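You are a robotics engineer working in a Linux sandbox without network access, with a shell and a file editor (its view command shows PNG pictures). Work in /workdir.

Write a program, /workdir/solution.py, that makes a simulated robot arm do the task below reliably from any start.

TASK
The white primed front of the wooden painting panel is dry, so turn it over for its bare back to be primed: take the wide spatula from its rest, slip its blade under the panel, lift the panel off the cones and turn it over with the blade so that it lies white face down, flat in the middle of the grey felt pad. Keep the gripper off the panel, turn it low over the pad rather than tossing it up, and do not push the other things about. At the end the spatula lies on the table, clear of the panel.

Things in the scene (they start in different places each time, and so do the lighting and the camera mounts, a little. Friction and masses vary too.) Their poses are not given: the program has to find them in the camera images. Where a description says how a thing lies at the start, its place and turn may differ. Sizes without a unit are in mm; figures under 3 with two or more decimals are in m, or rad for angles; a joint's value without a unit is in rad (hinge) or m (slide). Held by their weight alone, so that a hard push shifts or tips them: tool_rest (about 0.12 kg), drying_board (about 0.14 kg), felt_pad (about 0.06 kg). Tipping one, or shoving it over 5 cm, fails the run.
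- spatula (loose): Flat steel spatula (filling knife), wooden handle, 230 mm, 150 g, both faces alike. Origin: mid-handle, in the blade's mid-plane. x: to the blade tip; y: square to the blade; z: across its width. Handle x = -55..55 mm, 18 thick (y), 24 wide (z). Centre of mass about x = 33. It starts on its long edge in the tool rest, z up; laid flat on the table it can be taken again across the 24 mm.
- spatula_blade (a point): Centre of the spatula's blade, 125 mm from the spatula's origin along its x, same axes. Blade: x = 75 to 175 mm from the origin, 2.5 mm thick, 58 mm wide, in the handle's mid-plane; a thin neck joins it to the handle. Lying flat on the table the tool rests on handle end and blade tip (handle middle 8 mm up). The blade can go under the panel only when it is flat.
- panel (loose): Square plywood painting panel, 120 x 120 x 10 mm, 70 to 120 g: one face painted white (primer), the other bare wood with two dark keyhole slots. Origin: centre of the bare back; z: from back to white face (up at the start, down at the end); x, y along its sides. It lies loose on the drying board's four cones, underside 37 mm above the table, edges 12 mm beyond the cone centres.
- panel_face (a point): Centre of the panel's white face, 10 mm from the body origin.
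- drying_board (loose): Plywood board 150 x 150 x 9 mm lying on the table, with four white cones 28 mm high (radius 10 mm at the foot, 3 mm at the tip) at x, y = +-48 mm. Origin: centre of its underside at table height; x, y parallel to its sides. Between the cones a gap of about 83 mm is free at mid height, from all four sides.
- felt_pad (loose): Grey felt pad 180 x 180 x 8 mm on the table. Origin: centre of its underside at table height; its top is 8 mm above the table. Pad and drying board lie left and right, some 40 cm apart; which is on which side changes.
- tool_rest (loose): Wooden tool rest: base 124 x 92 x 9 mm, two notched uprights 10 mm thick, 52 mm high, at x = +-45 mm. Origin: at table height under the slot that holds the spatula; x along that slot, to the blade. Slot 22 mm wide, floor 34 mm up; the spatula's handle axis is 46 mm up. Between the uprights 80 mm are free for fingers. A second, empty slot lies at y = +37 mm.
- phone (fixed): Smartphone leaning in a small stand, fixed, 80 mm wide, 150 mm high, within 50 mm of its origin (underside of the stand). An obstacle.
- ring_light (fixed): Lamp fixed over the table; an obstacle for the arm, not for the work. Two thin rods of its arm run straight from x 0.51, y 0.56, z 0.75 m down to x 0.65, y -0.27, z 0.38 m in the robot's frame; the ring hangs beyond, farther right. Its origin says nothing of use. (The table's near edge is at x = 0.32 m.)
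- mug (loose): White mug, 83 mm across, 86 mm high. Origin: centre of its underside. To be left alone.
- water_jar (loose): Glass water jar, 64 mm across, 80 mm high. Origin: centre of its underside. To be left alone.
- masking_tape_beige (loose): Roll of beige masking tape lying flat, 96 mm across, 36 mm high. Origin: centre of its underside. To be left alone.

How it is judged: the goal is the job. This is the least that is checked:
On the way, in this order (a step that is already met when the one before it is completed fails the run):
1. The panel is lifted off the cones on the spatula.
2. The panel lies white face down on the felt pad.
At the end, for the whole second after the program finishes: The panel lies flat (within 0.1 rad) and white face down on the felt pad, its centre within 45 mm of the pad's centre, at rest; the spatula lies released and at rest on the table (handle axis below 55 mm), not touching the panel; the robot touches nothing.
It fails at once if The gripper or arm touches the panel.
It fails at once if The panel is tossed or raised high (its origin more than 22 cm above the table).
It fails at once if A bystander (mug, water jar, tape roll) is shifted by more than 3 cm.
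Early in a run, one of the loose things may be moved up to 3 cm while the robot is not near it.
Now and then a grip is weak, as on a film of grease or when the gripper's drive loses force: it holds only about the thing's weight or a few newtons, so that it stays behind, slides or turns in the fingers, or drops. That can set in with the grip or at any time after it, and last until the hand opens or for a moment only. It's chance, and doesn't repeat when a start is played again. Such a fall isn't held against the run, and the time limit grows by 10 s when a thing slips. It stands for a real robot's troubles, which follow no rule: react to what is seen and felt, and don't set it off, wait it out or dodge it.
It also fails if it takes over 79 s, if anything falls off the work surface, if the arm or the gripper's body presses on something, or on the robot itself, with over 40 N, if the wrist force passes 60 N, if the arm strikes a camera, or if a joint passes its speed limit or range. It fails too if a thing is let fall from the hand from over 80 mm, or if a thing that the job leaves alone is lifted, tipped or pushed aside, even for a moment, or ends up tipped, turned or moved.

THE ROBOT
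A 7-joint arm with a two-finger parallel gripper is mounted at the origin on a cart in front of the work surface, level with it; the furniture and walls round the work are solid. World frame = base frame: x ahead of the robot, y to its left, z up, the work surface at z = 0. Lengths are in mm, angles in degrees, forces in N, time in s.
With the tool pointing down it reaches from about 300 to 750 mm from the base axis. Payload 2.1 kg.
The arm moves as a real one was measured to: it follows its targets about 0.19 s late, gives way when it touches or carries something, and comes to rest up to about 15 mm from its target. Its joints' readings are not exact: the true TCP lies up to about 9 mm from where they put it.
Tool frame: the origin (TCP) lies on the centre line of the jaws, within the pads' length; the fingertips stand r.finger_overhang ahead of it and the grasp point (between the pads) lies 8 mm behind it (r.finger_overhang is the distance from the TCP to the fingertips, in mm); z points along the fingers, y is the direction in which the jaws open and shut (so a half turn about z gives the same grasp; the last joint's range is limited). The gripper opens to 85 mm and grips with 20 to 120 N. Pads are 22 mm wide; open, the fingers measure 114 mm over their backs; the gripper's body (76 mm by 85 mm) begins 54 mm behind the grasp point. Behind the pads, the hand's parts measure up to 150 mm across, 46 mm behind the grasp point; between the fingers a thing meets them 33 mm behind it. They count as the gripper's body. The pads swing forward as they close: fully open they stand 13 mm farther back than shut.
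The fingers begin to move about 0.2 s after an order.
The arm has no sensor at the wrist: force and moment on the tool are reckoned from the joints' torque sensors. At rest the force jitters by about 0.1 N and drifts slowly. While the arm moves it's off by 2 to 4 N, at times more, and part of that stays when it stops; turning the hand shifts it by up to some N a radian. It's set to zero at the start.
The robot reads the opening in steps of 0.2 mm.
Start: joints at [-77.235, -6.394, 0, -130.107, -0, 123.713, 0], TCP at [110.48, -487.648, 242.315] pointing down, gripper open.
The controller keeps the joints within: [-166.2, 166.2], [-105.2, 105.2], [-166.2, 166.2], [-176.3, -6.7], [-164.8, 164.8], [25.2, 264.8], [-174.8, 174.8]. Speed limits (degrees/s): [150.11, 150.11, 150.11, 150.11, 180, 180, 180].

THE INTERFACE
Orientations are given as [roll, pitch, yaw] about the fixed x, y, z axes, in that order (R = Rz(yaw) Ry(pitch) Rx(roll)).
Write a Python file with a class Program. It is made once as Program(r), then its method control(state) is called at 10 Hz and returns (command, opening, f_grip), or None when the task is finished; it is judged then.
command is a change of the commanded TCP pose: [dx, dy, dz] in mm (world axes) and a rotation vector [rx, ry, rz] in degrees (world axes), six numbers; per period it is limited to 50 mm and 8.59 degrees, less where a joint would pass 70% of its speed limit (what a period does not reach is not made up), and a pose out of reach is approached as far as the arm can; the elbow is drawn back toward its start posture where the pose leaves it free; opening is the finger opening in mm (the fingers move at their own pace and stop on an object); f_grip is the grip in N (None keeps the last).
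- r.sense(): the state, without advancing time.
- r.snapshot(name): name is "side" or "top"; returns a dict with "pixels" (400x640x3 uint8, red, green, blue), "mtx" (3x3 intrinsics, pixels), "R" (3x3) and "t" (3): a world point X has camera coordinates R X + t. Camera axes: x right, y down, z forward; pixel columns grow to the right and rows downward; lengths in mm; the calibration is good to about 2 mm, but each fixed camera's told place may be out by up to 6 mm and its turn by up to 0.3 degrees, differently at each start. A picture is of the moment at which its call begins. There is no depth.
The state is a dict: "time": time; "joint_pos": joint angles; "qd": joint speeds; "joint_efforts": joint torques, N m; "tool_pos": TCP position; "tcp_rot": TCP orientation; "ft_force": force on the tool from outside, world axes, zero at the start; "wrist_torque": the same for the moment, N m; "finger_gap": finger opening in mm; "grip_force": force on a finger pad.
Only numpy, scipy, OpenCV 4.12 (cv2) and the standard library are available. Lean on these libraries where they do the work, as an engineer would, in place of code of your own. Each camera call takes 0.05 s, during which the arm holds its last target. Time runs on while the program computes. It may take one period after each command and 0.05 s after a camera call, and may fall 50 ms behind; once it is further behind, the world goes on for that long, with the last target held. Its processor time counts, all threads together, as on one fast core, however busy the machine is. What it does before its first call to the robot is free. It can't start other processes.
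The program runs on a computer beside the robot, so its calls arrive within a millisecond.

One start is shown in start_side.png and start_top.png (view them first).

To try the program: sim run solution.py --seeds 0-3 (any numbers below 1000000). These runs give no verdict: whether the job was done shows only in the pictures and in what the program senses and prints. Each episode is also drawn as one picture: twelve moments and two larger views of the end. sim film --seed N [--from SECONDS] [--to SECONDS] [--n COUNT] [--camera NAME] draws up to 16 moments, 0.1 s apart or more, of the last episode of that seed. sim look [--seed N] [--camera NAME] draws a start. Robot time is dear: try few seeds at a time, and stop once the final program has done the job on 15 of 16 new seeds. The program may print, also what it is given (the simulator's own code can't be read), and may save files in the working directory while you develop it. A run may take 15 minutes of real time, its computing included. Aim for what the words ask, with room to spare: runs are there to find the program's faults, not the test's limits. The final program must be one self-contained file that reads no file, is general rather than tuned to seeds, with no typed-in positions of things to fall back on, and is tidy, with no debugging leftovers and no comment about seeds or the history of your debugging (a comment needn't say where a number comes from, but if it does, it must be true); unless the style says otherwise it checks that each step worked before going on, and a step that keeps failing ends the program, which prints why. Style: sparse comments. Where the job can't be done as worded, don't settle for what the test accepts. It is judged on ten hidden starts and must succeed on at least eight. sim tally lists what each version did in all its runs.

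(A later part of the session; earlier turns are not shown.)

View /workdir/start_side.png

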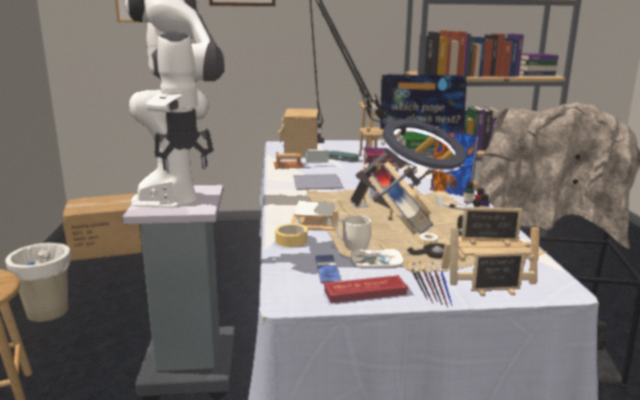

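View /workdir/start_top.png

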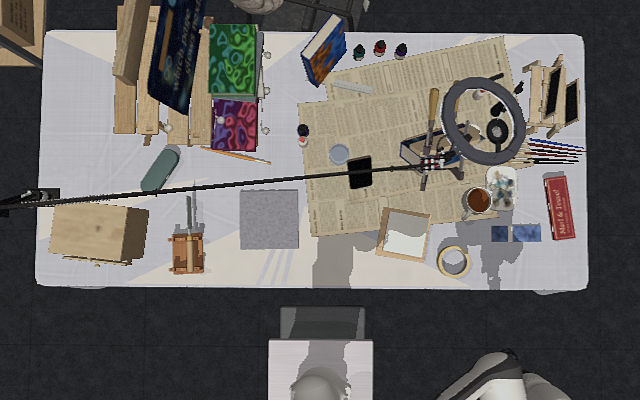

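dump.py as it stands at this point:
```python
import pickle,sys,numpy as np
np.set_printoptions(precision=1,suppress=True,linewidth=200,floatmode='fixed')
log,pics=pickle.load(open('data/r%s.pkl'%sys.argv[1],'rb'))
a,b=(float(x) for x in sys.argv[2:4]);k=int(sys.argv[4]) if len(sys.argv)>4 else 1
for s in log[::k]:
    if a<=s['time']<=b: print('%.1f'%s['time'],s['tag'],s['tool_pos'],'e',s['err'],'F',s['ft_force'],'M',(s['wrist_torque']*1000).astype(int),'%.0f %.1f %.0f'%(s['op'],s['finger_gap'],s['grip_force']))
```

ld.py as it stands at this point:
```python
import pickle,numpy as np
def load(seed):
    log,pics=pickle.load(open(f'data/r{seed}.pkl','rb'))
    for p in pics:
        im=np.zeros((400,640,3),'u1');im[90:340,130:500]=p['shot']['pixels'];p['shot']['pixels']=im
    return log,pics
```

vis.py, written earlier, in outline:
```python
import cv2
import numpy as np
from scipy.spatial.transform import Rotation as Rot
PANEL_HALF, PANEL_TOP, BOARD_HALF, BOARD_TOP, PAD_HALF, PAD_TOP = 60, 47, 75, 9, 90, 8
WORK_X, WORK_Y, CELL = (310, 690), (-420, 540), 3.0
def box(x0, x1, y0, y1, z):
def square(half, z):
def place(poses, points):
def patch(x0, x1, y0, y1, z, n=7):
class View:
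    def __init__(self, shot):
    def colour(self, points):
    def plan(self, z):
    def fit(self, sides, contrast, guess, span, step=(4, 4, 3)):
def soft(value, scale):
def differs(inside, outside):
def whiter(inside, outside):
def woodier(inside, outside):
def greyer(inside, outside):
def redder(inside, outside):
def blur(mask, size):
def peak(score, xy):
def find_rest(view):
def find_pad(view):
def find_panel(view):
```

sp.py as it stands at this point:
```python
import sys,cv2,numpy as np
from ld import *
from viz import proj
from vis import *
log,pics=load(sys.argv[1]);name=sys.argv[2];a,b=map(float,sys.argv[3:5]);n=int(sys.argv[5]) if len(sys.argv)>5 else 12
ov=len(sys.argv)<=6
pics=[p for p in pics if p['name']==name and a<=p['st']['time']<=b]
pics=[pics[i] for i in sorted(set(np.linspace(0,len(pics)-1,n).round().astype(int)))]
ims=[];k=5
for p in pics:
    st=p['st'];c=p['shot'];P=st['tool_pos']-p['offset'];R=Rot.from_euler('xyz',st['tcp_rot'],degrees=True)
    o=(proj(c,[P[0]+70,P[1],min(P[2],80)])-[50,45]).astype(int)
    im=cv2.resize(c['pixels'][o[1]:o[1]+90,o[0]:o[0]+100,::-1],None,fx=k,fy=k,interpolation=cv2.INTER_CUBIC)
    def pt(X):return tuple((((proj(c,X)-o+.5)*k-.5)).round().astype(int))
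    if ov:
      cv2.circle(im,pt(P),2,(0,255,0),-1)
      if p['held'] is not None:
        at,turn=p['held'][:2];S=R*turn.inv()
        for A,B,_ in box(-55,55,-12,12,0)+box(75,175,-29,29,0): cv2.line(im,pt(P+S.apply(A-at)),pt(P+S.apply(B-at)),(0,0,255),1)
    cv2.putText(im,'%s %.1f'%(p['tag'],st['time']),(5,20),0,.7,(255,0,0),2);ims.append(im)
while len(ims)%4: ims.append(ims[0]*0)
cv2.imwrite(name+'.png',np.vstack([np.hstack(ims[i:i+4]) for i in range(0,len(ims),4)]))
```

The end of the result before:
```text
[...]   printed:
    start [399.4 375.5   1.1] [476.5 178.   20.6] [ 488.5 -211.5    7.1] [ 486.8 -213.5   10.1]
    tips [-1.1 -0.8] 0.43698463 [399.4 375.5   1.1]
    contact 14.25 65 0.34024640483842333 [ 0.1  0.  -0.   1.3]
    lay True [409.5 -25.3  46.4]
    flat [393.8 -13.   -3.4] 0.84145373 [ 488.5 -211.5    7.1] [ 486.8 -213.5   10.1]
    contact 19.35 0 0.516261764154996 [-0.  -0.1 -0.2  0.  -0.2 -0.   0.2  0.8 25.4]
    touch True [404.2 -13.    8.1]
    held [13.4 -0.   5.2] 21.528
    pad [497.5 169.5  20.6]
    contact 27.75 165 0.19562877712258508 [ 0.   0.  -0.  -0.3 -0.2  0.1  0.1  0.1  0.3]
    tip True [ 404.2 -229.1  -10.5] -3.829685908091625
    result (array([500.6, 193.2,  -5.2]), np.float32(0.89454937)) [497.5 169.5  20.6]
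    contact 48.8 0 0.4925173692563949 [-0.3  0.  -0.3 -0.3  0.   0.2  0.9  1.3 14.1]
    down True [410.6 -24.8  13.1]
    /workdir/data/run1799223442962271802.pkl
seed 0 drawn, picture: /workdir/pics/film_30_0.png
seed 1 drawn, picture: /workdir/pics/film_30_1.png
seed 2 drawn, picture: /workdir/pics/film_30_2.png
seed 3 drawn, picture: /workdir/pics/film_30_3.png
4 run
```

```bash
cd /workdir; python3 dump.py 1 28.3 29.2; python3 dump.py 2 27.1 27.9; python3 dump.py 3 27.3 28.1; python3 dump.py 0 28 28.8;  python3 dump.py 1 20.4 22.6; python3 - <<'E'
from ld import *
from vis import *
np.set_printoptions(precision=1,suppress=True)
for s in range(5):
    log,pics=load(s);p0=None
    for p in [p for p in pics if p['name']=='top'][:5]:
        v=View(p['shot'])
        if p0 is None:p0=find_pad(v)[0]
        print(s,'%.1f'%p['st']['time'],*v.fit(square(90,8),greyer,p0,(32,32,9)))
E
python3 sp.py 1 side 21 48 16; mv side.png a.png; python3 sp.py 2 side 21 48 16
```

View /workdir/a.png

View /workdir/side.png

```text
28.4 tip [290.4  75.2  17.0] e [ 0.4  0.1 -0.2  0.0 -0.1 -0.0] F [ 2.4  4.2 -1.1] M [ 156 -137  379] 0 21.5 102
28.5 tip [290.4  75.1  15.7] e [ 0.4  0.3 -0.3  0.0 -0.1 -0.0] F [ 1.7  3.8 -0.9] M [ 159 -128  324] 0 21.5 102
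28.6 tip [290.6  74.8  14.4] e [ 0.3  0.5 -0.4  0.0  0.0 -0.1] F [ 0.7  4.3 -0.2] M [248 -54 403] 0 21.5 102
28.7 tip [291.1  74.5  13.4] e [-0.2  0.8 -0.9  0.0  0.1 -0.1] F [0.3 4.4 0.2] M [291  -3 431] 0 21.5 102
28.8 tip [291.5  74.3  12.6] e [-0.6  1.0 -1.5  0.0  0.2 -0.1] F [-0.4  4.4  1.4] M [295 123 435] 0 21.5 103
28.9 insert [291.5  74.4  12.4] e [-0.6  0.9 -2.7  0.0  0.3 -0.1] F [-3.1  3.7  8.8] M [ 40 921 443] 0 21.5 103
29.0 insert [291.5  74.4  12.4] e [-0.6  0.9  0.0  0.1  0.3 -0.1] F [-2.6  3.7  8.5] M [ -3 891 478] 0 21.5 103
29.1 insert [291.6  74.4  12.5] e [-0.7  0.9 -0.1  0.1  0.3 -0.1] F [-2.3  4.2  5.0] M [166 733 451] 0 21.5 103
29.2 insert [291.8  74.5  12.6] e [-1.0  0.8  0.5  0.1  0.3 -0.1] F [0.2 5.0 0.7] M [229 112 463] 0 21.5 103
27.2 tip [ 254.1 -173.0   16.4] e [ 0.2 -0.2 -0.4 -0.1 -0.0  0.1] F [-0.3  0.4 -1.1] M [-26 -37 -27] 0 21.5 102
27.3 tip [ 254.5 -172.7   15.0] e [-0.1 -0.5 -0.5 -0.1 -0.0  0.0] F [-0.9  0.1 -0.8] M [-62 -51 -59] 0 21.5 102
27.4 tip [ 255.4 -172.0   13.7] e [-1.0 -1.2 -0.5 -0.0  0.0  0.0] F [-2.3  0.4 -0.2] M [-103  -45 -170] 0 21.5 102
27.5 tip [ 256.5 -171.4   12.6] e [-2.1 -1.8 -0.9  0.0  0.2  0.0] F [-2.3 -0.7  1.7] M [-136   20 -126] 0 21.5 102
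27.6 insert [ 256.9 -171.3   11.7] e [-2.5 -1.9 -1.4  0.0  0.2  0.0] F [-2.8 -0.3  2.3] M [-47  56 -62] 0 21.5 102
27.7 insert [ 256.8 -171.8   11.0] e [-2.4 -1.5  0.8  0.1  0.3 -0.1] F [-1.7  1.0  3.3] M [  62 -250   41] 0 21.5 102
27.8 insert [ 256.9 -172.3   11.0] e [-2.5 -0.9  0.7  0.1  0.3 -0.2] F [-1.8  2.3  3.1] M [ 258 -123  150] 0 21.5 103
27.9 insert [ 257.0 -172.6   11.3] e [-2.7 -0.6  1.0  0.1  0.3 -0.3] F [-2.0  2.1  2.3] M [301  13 172] 0 21.5 103
27.4 tip [ 247.5 -255.7   13.9] e [-0.0  0.0 -0.5  0.0 -0.0  0.2] F [-2.5 -1.3 -1.1] M [-30 148 -30] 0 21.5 102
27.4 tip [ 247.5 -256.1   12.9] e [-0.0  0.4 -0.9  0.1  0.1  0.1] F [-3.4 -0.4 -0.6] M [117 163  36] 0 21.5 102
27.6 tip [ 247.6 -256.4   12.2] e [-0.1  0.7 -1.6  0.1  0.1 -0.0] F [-3.6  0.0 -0.2] M [186 172  62] 0 21.5 102
27.6 tip [ 247.6 -256.5   11.6] e [-0.1  0.9 -2.4  0.1  0.2 -0.1] F [-3.6 -0.6  0.5] M [193 161  76] 0 21.5 102
27.8 insert [ 247.6 -256.6   10.7] e [-0.1  0.9 -2.9  0.1  0.2 -0.1] F [-3.9 -0.4  1.5] M [259 149  95] 0 21.5 103
27.9 insert [ 247.5 -256.7    9.7] e [-0.0  1.0  1.0  0.2  0.3 -0.1] F [-4.1 -1.1  2.8] M [278   1  84] 0 21.5 103
27.9 insert [ 247.7 -256.9    9.7] e [-0.2  1.2  1.0  0.2  0.3 -0.1] F [-4.7 -1.1  3.2] M [315 151 120] 0 21.5 103
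28.1 insert [ 248.3 -257.5   10.2] e [-0.8  1.8  1.0  0.2  0.3 -0.2] F [-4.5 -0.6  1.9] M [301 172 118] 0 21.5 103
28.0 tip [ 251.4 -281.9   18.0] e [ 0.1 -0.4 -0.2 -0.0 -0.1  0.3] F [-6.2 -1.6 -0.8] M [-240 1024  278] 0 21.5 102
28.1 tip [ 251.5 -281.9   16.7] e [ 0.1 -0.4 -0.3 -0.0 -0.1  0.2] F [-5.3 -1.5 -0.5] M [-201  865  235] 0 21.5 102
28.2 tip [ 251.4 -282.0   15.4] e [ 0.1 -0.3 -0.4 -0.0 -0.0  0.1] F [-5.5 -1.5 -1.5] M [-246  916  246] 0 21.5 102
28.3 tip [ 251.4 -282.1   14.1] e [ 0.1 -0.2 -0.5  0.0 -0.0  0.1] F [-6.1 -0.8  0.4] M [-119  892  260] 0 21.5 102
28.4 insert [ 251.4 -282.4   13.2] e [ 0.2  0.1 -1.1  0.0  0.1  0.0] F [-5.9 -0.6  1.7] M [-18 765 274] 0 21.5 102
28.5 insert [ 251.4 -282.7   12.7] e [ 0.2  0.4  0.6  0.1  0.1 -0.0] F [-5.9 -0.7  1.7] M [-34 717 268] 0 21.5 102
28.6 insert [ 251.6 -282.9   12.8] e [-0.0  0.6  0.5  0.1  0.1 -0.1] F [-5.8 -0.4  1.3] M [-23 749 290] 0 21.5 102
28.7 insert [ 252.1 -283.4   13.1] e [-0.6  1.2  0.7  0.1  0.1 -0.1] F [-5.2 -0.0  0.6] M [ 57 711 270] 0 21.5 102
20.5 grasp2 [408.8 -74.4   9.6] e [ 0.9 -0.1  0.4 -0.0 -0.0  0.0] F [ 1.9  3.7 -0.4] M [133  12 351] 46 46.0 0
20.6 grasp2 [408.8 -74.3   8.4] e [ 0.9 -0.1 -0.4  0.0  0.0  0.0] F [2.1 3.4 0.7] M [ 85 -57 329] 46 46.0 0
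20.7 grasp2 [408.9 -74.3   7.9] e [ 0.8 -0.2 -1.9  0.0  0.1  0.1] F [-2.1  2.5 10.0] M [-220 1132  158] 46 46.0 5
20.8 grasp2 [408.9 -74.3   7.8] e [ 0.8 -0.2  0.0  0.1  0.0  0.1] F [-1.7  3.2  9.3] M [ 54 829 153] 46 46.0 4
20.9 grasp2 [409.4 -74.4   8.1] e [ 0.3 -0.1 -0.3  0.1  0.1  0.1] F [1.1 2.8 0.0] M [ 93  19 260] 46 46.0 0
21.0 grasp2 [411.2 -74.8   9.0] e [-1.5  0.3  2.9  0.1  0.3  0.1] F [1.4 3.7 0.2] M [117  -7 326] 46 46.0 0
21.1 close2 [412.6 -75.0   9.6] e [-2.9  0.5  2.3  0.2  0.4  0.1] F [1.3 3.0 0.3] M [ 95  -5 281] 0 46.0 0
21.2 close2 [413.0 -75.0   9.8] e [-3.3  0.6  2.0  0.2  0.4  0.1] F [ 1.5  3.0 -0.2] M [116  33 278] 0 46.0 0
21.3 close2 [413.3 -74.9  10.1] e [-3.6  0.5  1.7  0.2  0.5  0.1] F [ 1.5  3.3 -0.3] M [119  50 310] 0 46.0 0
21.4 close2 [413.4 -74.9  10.3] e [-3.8  0.5  1.5  0.2  0.5  0.1] F [ 1.4  3.4 -0.3] M [110  21 292] 0 32.7 0
21.5 close2 [413.8 -75.0  10.9] e [-4.1  0.6  0.9  0.2  0.6  0.1] F [ 1.2  3.8 -0.8] M [130 -15 314] 0 23.4 30
21.6 close2 [413.6 -75.2  11.0] e [-3.9  0.7  0.9  0.2  0.5  0.1] F [ 1.7  3.8 -1.1] M [122   8 346] 0 23.4 30
21.7 close2 [413.4 -75.3  10.9] e [-3.7  0.8  0.9  0.3  0.5  0.1] F [ 1.6  3.7 -0.5] M [136 -45 326] 0 21.5 102
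21.8 close2 [413.4 -75.3  10.9] e [-3.7  0.8  1.0  0.3  0.5  0.1] F [ 1.8  3.9 -0.2] M [ 170 -100  324] 0 21.5 102
21.9 close2 [413.4 -75.3  10.9] e [-3.7  0.8  1.0  0.3  0.5  0.1] F [2.0 4.1 0.1] M [ 198 -158  345] 0 21.5 102
22.0 approach [413.3 -75.3  10.9] e [-3.7  0.8  1.0  0.3  0.5  0.1] F [2.0 4.0 0.2] M [ 203 -196  319] 0 21.5 102
22.1 approach [413.3 -75.3  10.9] e [-3.6  0.8  1.0  0.3  0.5  0.0] F [2.3 4.0 0.2] M [ 218 -249  319] 0 21.5 102
22.2 approach [413.2 -75.4  10.9] e [-3.5  0.9  1.0  0.3  0.4  0.0] F [2.3 4.0 0.1] M [ 189 -240  341] 0 21.5 102
22.3 approach [412.0 -75.6  11.1] e [1.4 0.3 1.0 0.3 0.2 0.1] F [ 2.1  3.5 -1.1] M [110 -26 327] 0 21.5 102
22.5 approach [409.8 -75.9  14.1] e [ 3.5  0.7  5.5  0.2 -0.4  0.3] F [ 1.5  3.6 -2.0] M [144  62 312] 0 21.5 102
22.6 approach [410.0 -76.2  16.6] e [ 3.3  0.9  5.3  0.2 -0.4  0.3] F [ 1.2  4.0 -1.5] M [137  28 340] 0 21.5 102
0 0.0 [499.  151.   -4.5] 0.89566344
0 2.6 [499.  151.   -4.5] 0.8963879
0 5.0 [502.  133.5  -3.8] 0.8825576
0 17.3 [502.  134.   -4.1] 0.89161885
0 21.9 [502.  134.   -4.1] 0.8918042
1 0.0 [ 520.  -253.5    5.6] 0.86172044
1 2.7 [ 543. -263.    6.] 0.8538496
1 5.0 [ 543.  -263.     5.6] 0.8529066
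1 17.7 [ 543. -263.    6.] 0.8518564
1 22.3 [ 543. -263.    6.] 0.85491276
2 0.0 [457.  261.   14.2] 0.9019679
2 2.7 [471.5 271.5  14.2] 0.8967978
2 5.0 [471.5 271.5  14.2] 0.880653
2 16.4 [471.5 271.5  14.2] 0.89572966
2 21.0 [471.5 271.5  14.2] 0.89564764
3 0.0 [476.5 178.   20.6] 0.79585874
3 2.7 [497.5 169.5  20.6] 0.8125307
3 5.0 [497.5 169.5  20.6] 0.8127702
3 16.4 [497.5 169.5  20.6] 0.81321067
3 21.0 [497.5 169.5  20.6] 0.81321573
4 0.0 [ 465.  -167.     1.5] 0.6845106
4 2.7 [ 482.5 -176.5    1.9] 0.4669642
4 5.0 [ 482.5 -175.5    1.5] 0.6579556
4 17.8 [ 482.5 -176.     1.9] 0.6789762
4 22.4 [ 482.5 -175.5    1.5] 0.65956295
```

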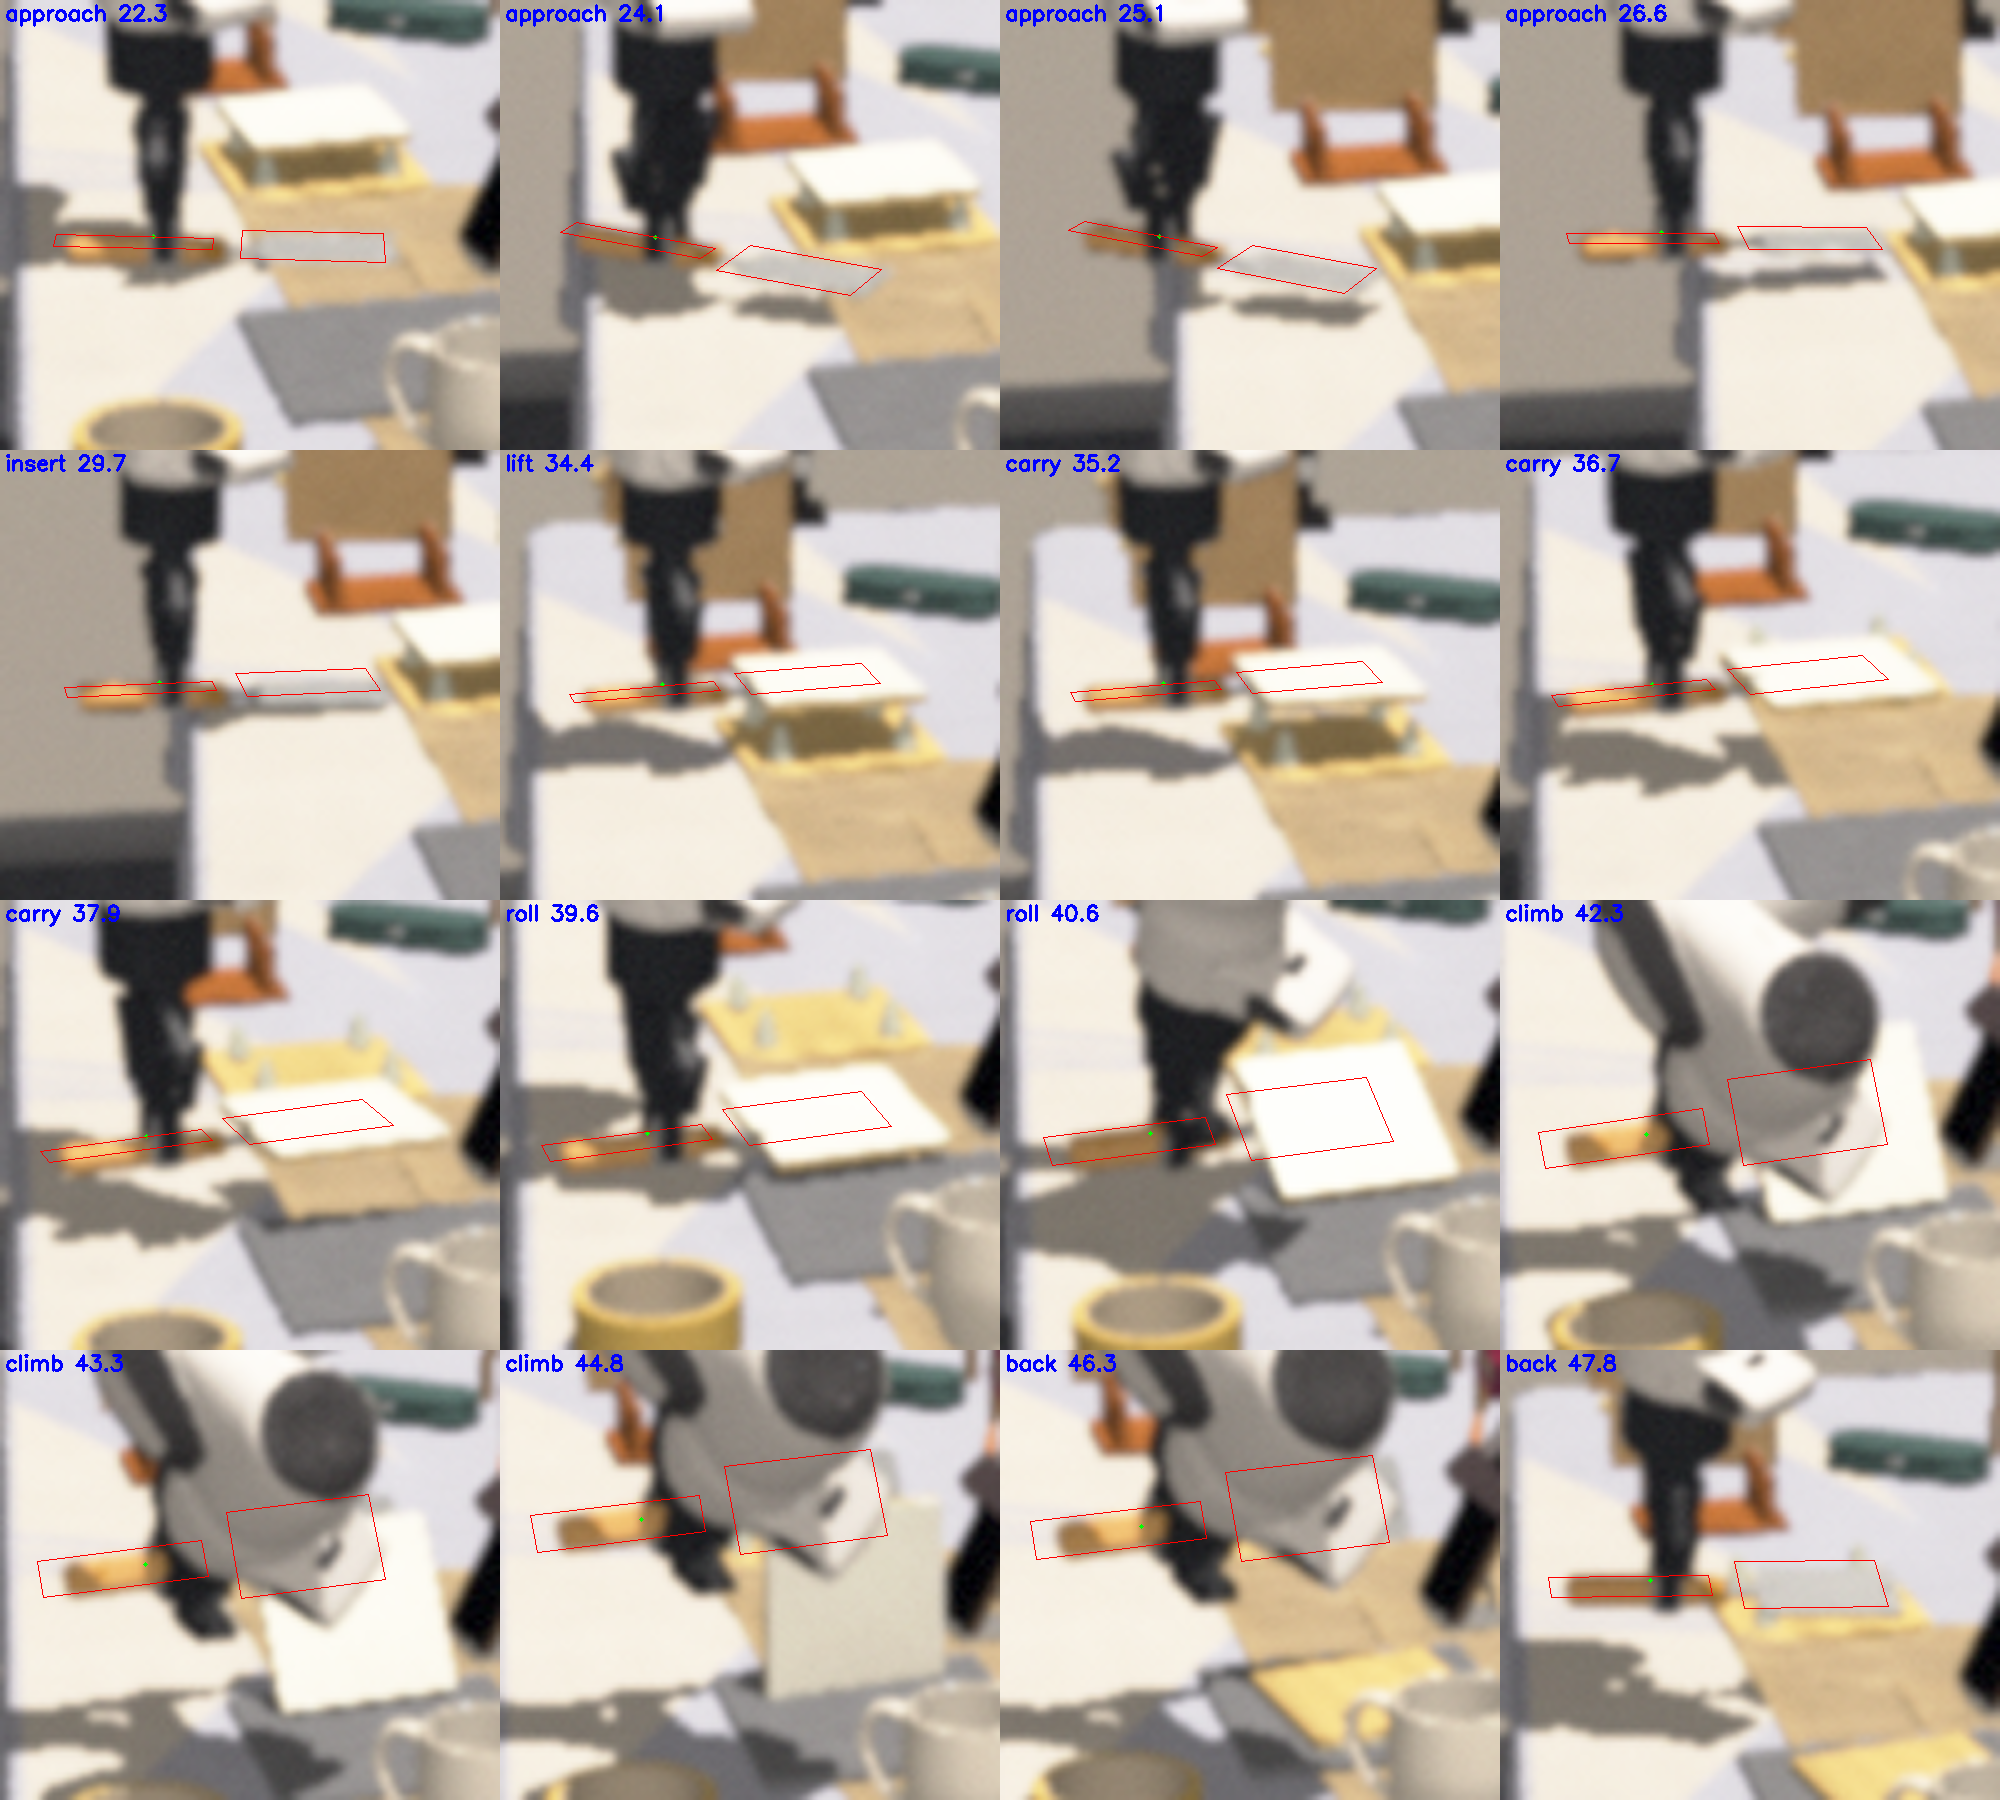

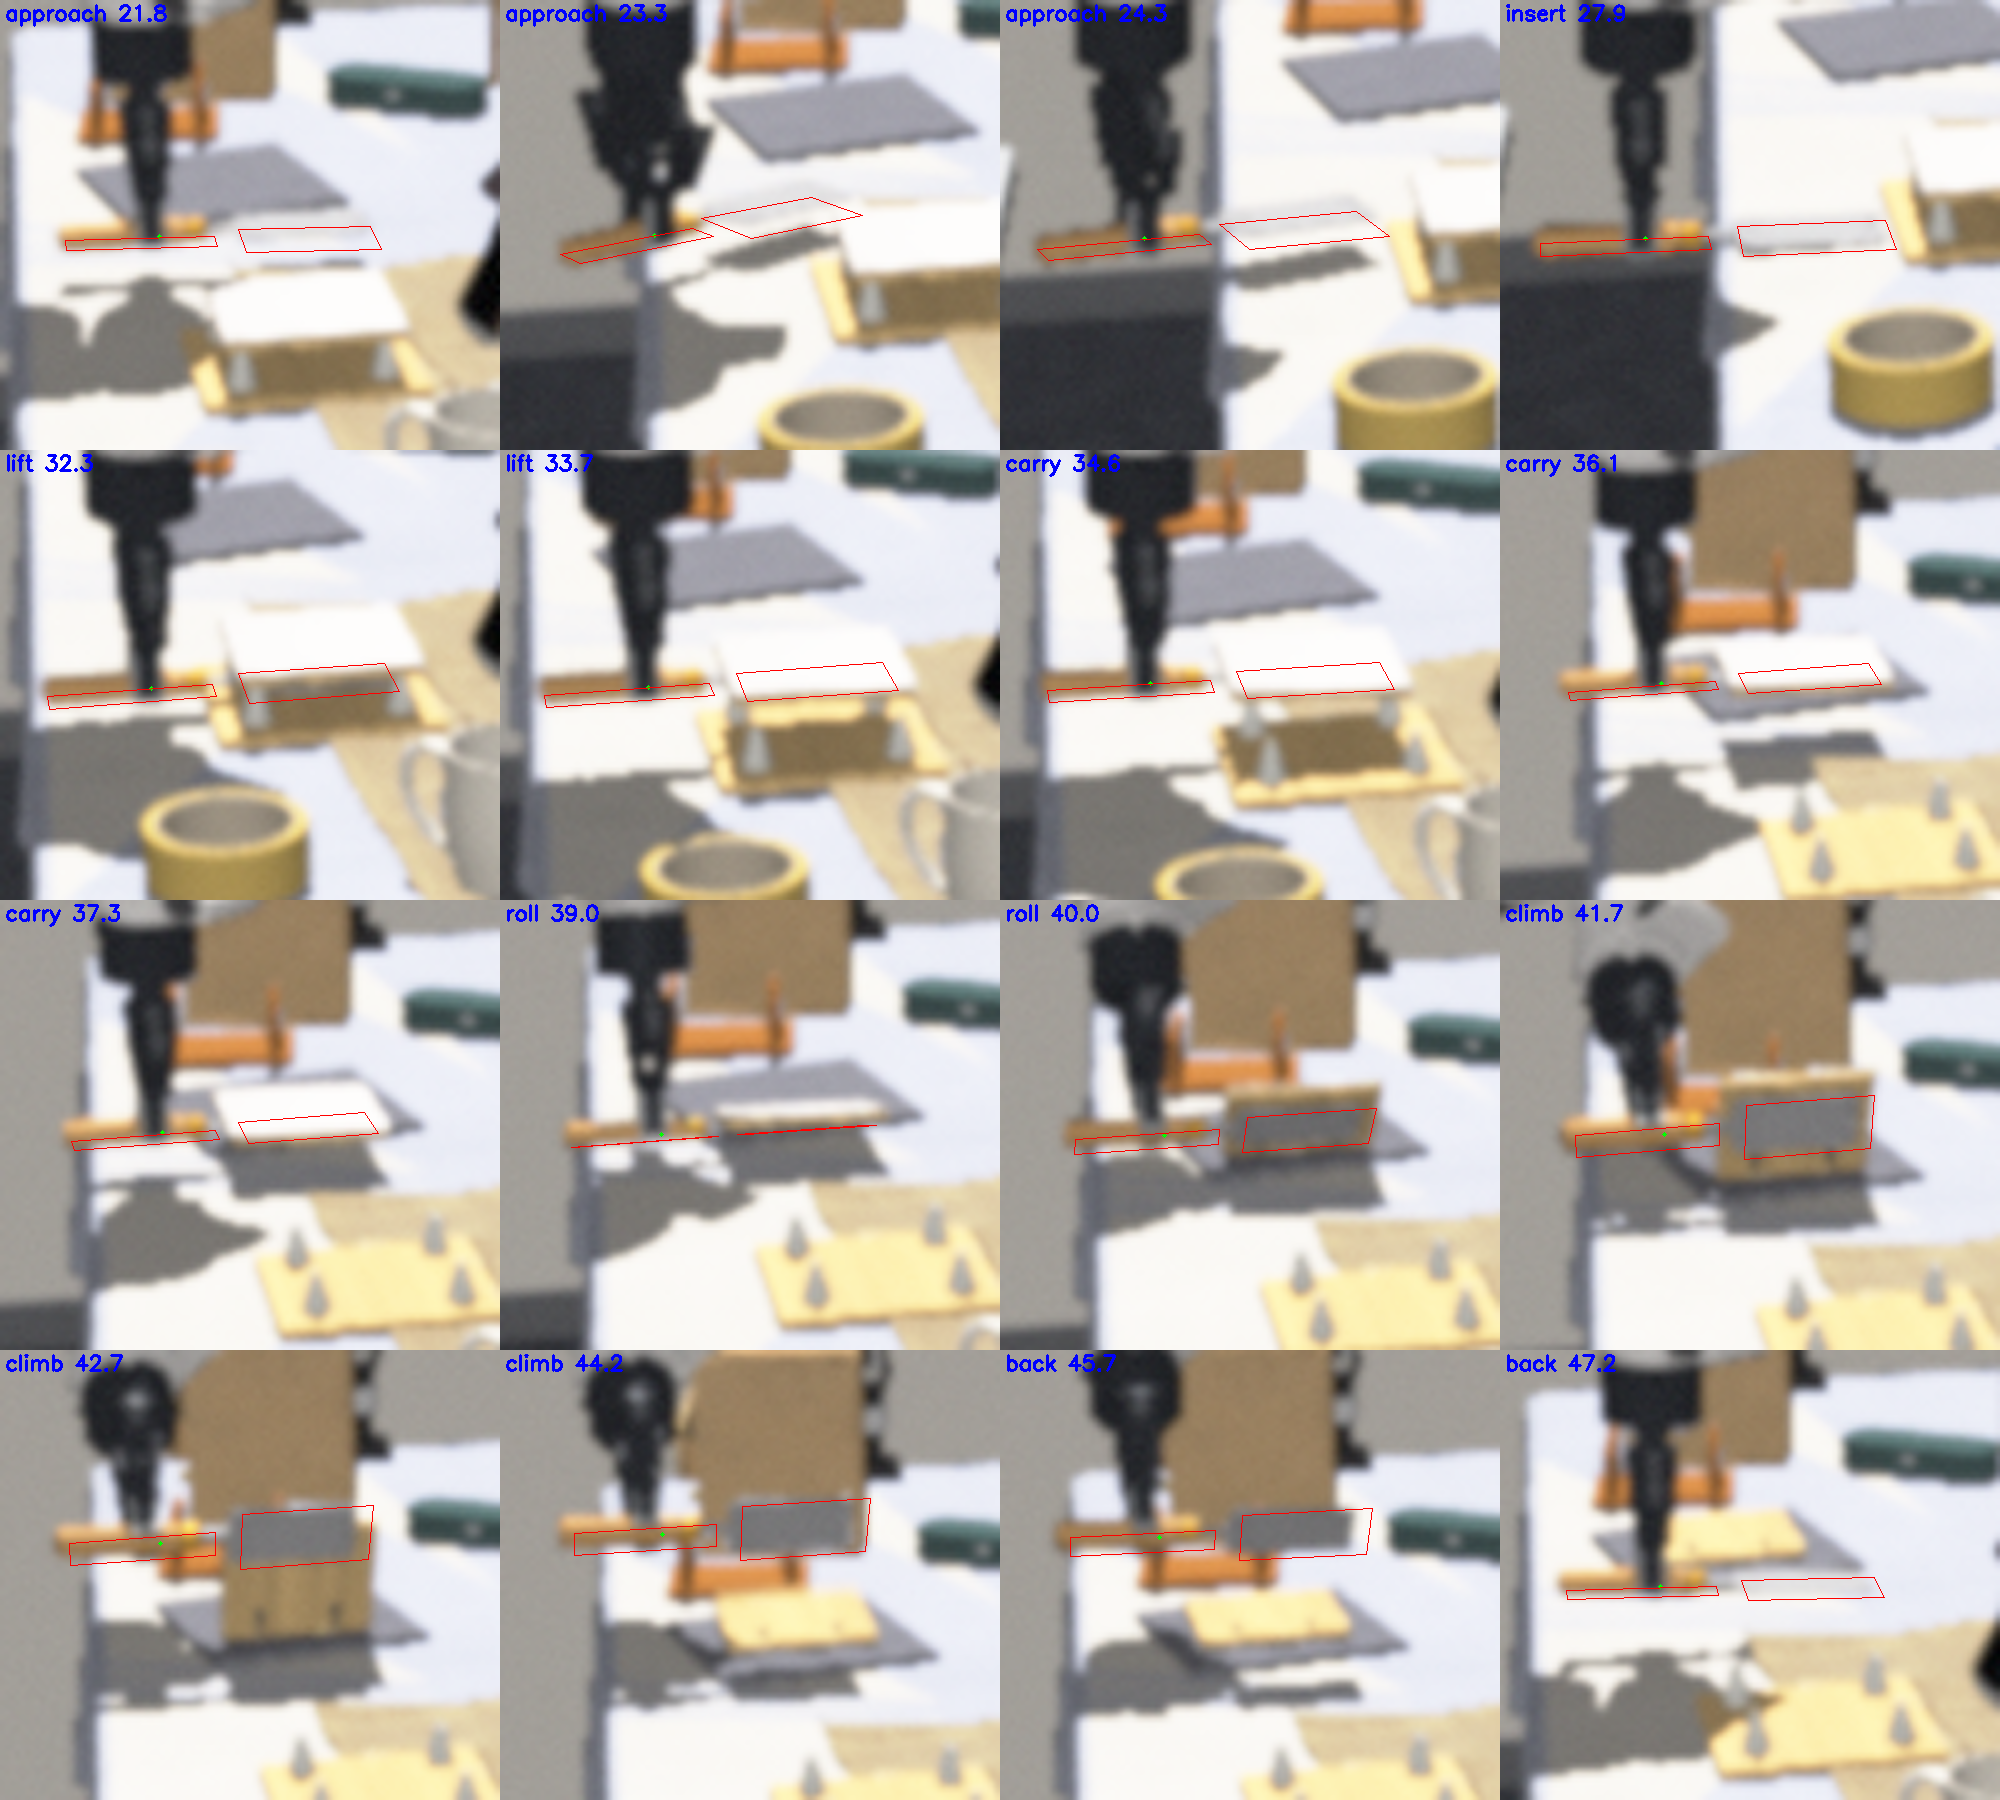

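```bash
cd /workdir; cat > droop.py <<'E'
from ld import *
from vis import *
import time
np.set_printoptions(precision=1,suppress=True,linewidth=220)
def handle_droop(view, eye, grasp, rot):
    across = np.cross(rot.apply([1, 0, 0]), grasp - eye)
    across /= np.linalg.norm(across)
    angles = np.arange(-8., 30)
    along = rot.apply(np.stack([np.cos(np.radians(angles)), 0 * angles, -np.sin(np.radians(angles))], -1))
    stations = np.array([-56, -50, -44, -38, -32, -26, -20, 20, 24, 28, 32, 36, 40])
    shifts = np.arange(-36, 37, 1.5)
    lab = view.colour(grasp + along[:, None, None] * stations[:, None] + shifts[:, None, None] * across)
    wood = lab[..., 1] + lab[..., 2]
    n=11
    bar = (wood[:, n-2:-n-2]+wood[:, n+2:-n+2])/2
    score = (soft(bar - wood[:, :-2*n], 25) + soft(bar - wood[:, 2*n:], 25)).mean(-1) / 2
    best=score.max(1);i=best.argmax()
    return angles[i],best[i],shifts[n:-n][score[i].argmax()],best[i]-best[abs(angles)<=2].max(), abs(across@rot.apply([0,0,1]))
if __name__=='__main__':
 for s in range(5):
  log,pics=load(s);t0=None
  for name in('side','top'):
   out=[]
   for p in pics:
    if p['held'] is None or p['name']!=name: continue
    if t0 is None: t0=p['held'][1]
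    st=p['st'];c=p['shot'];P=st['tool_pos']-p['offset'];R=Rot.from_euler('xyz',st['tcp_rot'],degrees=True)
    at=p['held'][0];S=R*t0.inv();roll=S.as_euler('xyz',degrees=True)[0]
    if name=='top' and abs(roll)<30: continue
    r=handle_droop(View(c),-c['R'].T@c['t'],P-S.apply([0,0,at[2]]),S)
    out.append('%s%d:%d(%.2f,%d)'%(p['tag'][0],abs(roll),r[0],r[1],r[2]))
   print(s,name,' '.join(out))
E
python3 droop.py
```

```text
0 side a0:-1(0.74,1) a0:-5(0.80,4) a0:-3(0.77,3) a0:-3(0.82,3) a0:-2(0.82,3) a0:-4(0.86,3) a0:-3(0.84,3) a0:-2(0.82,1) a0:-2(0.82,1) i0:-2(0.83,1) i0:-3(0.84,3) l0:-4(0.80,3) l0:-1(0.80,1) l0:-2(0.78,3) l0:-3(0.78,3) c0:-2(0.78,3) c0:-1(0.77,3) c0:-2(0.75,3) c0:-2(0.75,3) c0:-2(0.75,3) c0:-2(0.73,3) c0:-3(0.74,3) r0:-3(0.74,3) r5:0(0.71,3) r16:-1(0.70,1) r30:-1(0.75,3) r43:-2(0.80,4) r54:-2(0.78,4) c60:-2(0.79,4) c60:1(0.76,3) c60:-6(0.69,12) c60:9(0.64,1) c59:-7(0.57,-19) c59:29(0.57,-10) c60:-8(0.58,9) b60:-8(0.55,9) b51:-5(0.55,-13) b34:-2(0.70,10) b15:1(0.72,1) b2:-1(0.73,1)
0 top r32:1(0.68,-1) r45:-2(0.77,0) r55:-3(0.77,0) c60:-1(0.78,0) c60:-1(0.78,0) c60:-1(0.78,0) c60:-1(0.78,0) c59:-1(0.79,0) c59:-4(0.79,1) c59:-1(0.79,0) b60:0(0.80,0) b49:-4(0.77,1) b32:3(0.69,-1)
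1 side a0:-1(0.80,-4) a0:-3(0.80,-4) a0:-2(0.80,-4) a0:-2(0.81,-4) a0:-2(0.81,-3) a0:-2(0.78,-4) a0:-2(0.78,-4) a0:-2(0.82,-4) a0:-1(0.83,-4) i0:-1(0.82,-6) i0:0(0.83,-6) l0:-1(0.81,-6) l0:-2(0.78,-6) l0:2(0.66,-6) l0:3(0.52,-7) c0:3(0.52,-7) c0:0(0.76,-6) c0:-1(0.78,-4) c0:0(0.77,-6) c0:0(0.77,-6) c0:0(0.75,-4) c0:0(0.73,-4) r0:0(0.74,-4) r5:-1(0.72,-6) r17:-2(0.65,-4) r30:11(0.49,-10) r43:29(0.45,-15) r54:16(0.43,-4) c60:29(0.56,-3) c60:29(0.58,-3) c60:29(0.55,-3) c60:29(0.53,-1) c59:29(0.50,-3) c59:29(0.54,-1) c59:29(0.53,-3) b60:29(0.56,-3) b51:9(0.41,-3) b34:17(0.69,-10) b16:-2(0.74,-3) b2:-1(0.79,-4)
1 top r32:-8(0.66,1) r45:0(0.73,0) r55:-3(0.75,0) c60:-3(0.82,-1) c60:-3(0.82,-1) c60:-3(0.81,-1) c60:-3(0.80,-1) c59:-3(0.80,-1) c59:-3(0.82,-1) c59:-3(0.82,-1) b60:-3(0.83,-1) b49:-3(0.74,0) b32:-6(0.66,0)
2 side a0:-1(0.79,7) a0:-3(0.82,9) a0:-4(0.80,9) a0:-2(0.84,7) a0:-3(0.81,7) a0:-4(0.85,7) a0:-4(0.84,6) a0:-4(0.84,6) a0:-4(0.83,6) i0:-5(0.85,6) i0:-4(0.86,6) l0:-2(0.81,7) l0:-1(0.81,6) l0:-4(0.78,7) l0:-3(0.81,7) c0:-3(0.81,7) c0:-3(0.82,7) c0:-2(0.81,7) c0:-2(0.82,7) c0:-2(0.80,7) c0:-2(0.77,7) c0:-2(0.80,9) r0:-3(0.80,9) r5:-3(0.79,9) r16:-3(0.76,9) r30:-2(0.73,7) r43:-2(0.69,7) r54:0(0.68,7) c60:1(0.48,6) c60:-8(0.52,18) c60:-3(0.74,9) c60:20(0.82,-3) c59:-7(0.67,10) c59:7(0.65,4) c60:-7(0.64,10) b60:-8(0.61,10) b51:27(0.81,-9) b34:2(0.78,1) b16:2(0.69,4) b2:0(0.63,9)
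2 top r32:-2(0.71,-1) r45:1(0.67,-3) r55:-5(0.77,1) c60:-3(0.78,1) c60:-2(0.80,1) c60:2(0.76,0) c60:-2(0.75,0) c59:-2(0.77,0) c59:-3(0.75,1) c59:-2(0.75,0) b60:-2(0.75,1) b49:-2(0.71,0) b32:-4(0.68,1)
3 side a0:-2(0.67,-4) a0:-3(0.70,-6) a0:-1(0.68,-6) a0:-2(0.64,-6) a0:-1(0.60,-6) a0:-1(0.70,-4) a0:-1(0.73,-4) a0:-1(0.77,-4) a0:-1(0.77,-4) i0:-2(0.80,-4) i0:-1(0.81,-4) l0:-4(0.68,-3) l0:-2(0.66,-4) l0:3(0.57,-7) l0:-4(0.61,-3) c0:-4(0.61,-3) c0:-2(0.68,-4) c0:-2(0.70,-6) c0:-4(0.69,-4) c0:-2(0.69,-6) c0:-1(0.70,-6) c0:-3(0.73,-6) r0:-1(0.71,-7) r5:-2(0.70,-7) r16:-4(0.74,-6) r30:-3(0.85,-4) r43:-3(0.88,-3) r54:-4(0.88,-4) c60:-4(0.82,-3) c60:-3(0.68,-4) c60:-5(0.89,0) c60:8(0.65,-7) c59:-5(0.83,-3) c59:-4(0.86,-3) c60:-5(0.84,-3) b60:-4(0.84,-3) b51:23(0.60,-16) b34:-4(0.75,-7) b15:25(0.65,9) b2:0(0.62,-6)
3 top r32:-4(0.74,-1) r45:-5(0.75,-1) r55:0(0.77,-1) c60:0(0.77,-1) c60:0(0.76,-1) c60:-2(0.74,-1) c60:-2(0.75,-1) c59:0(0.77,-3) c59:2(0.78,-1) c59:-3(0.77,-1) b60:-4(0.77,-1) b49:1(0.77,-1) b32:-3(0.76,-1)
4 side a0:-1(0.66,0) a0:-8(0.60,7) a0:-2(0.55,3) a0:-1(0.65,1) a0:-2(0.60,1) a0:-1(0.63,1) a0:-1(0.64,1) a0:-1(0.65,1) a0:-2(0.66,3) i0:-1(0.65,1) i0:-1(0.64,1) i0:-1(0.64,1) i0:-2(0.65,1) i0:-1(0.62,1) i0:0(0.61,1) i0:-1(0.63,1) i0:-3(0.59,3) i0:-2(0.61,1) l0:-1(0.60,1) l0:1(0.57,0) l0:-1(0.65,19) l0:-4(0.69,15) c0:-5(0.69,15) c0:-8(0.52,19) c0:-1(0.67,1) c0:-2(0.67,3) c0:-2(0.70,1) c0:-2(0.69,1) c0:-2(0.68,1) r0:-2(0.64,1) r5:-3(0.72,3) r16:-3(0.73,3) r30:-3(0.88,6) r43:-2(0.91,6) r54:12(0.49,3) c60:11(0.40,1) c60:15(0.41,0) c60:19(0.46,1) c60:18(0.49,1) c59:11(0.48,3) c59:16(0.48,1) c60:25(0.49,0) b60:25(0.49,0) b51:7(0.71,3) b34:8(0.57,13) b15:-4(0.68,4) b2:-4(0.56,4)
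4 top r32:0(0.84,1) r45:-1(0.83,0) r55:-2(0.84,0) c60:-3(0.84,0) c60:-2(0.83,0) c60:-2(0.83,0) c60:-2(0.83,0) c59:0(0.83,0) c59:-1(0.83,0) c59:0(0.84,0) b60:0(0.83,0) b49:-2(0.84,0) b32:-8(0.68,4)
```

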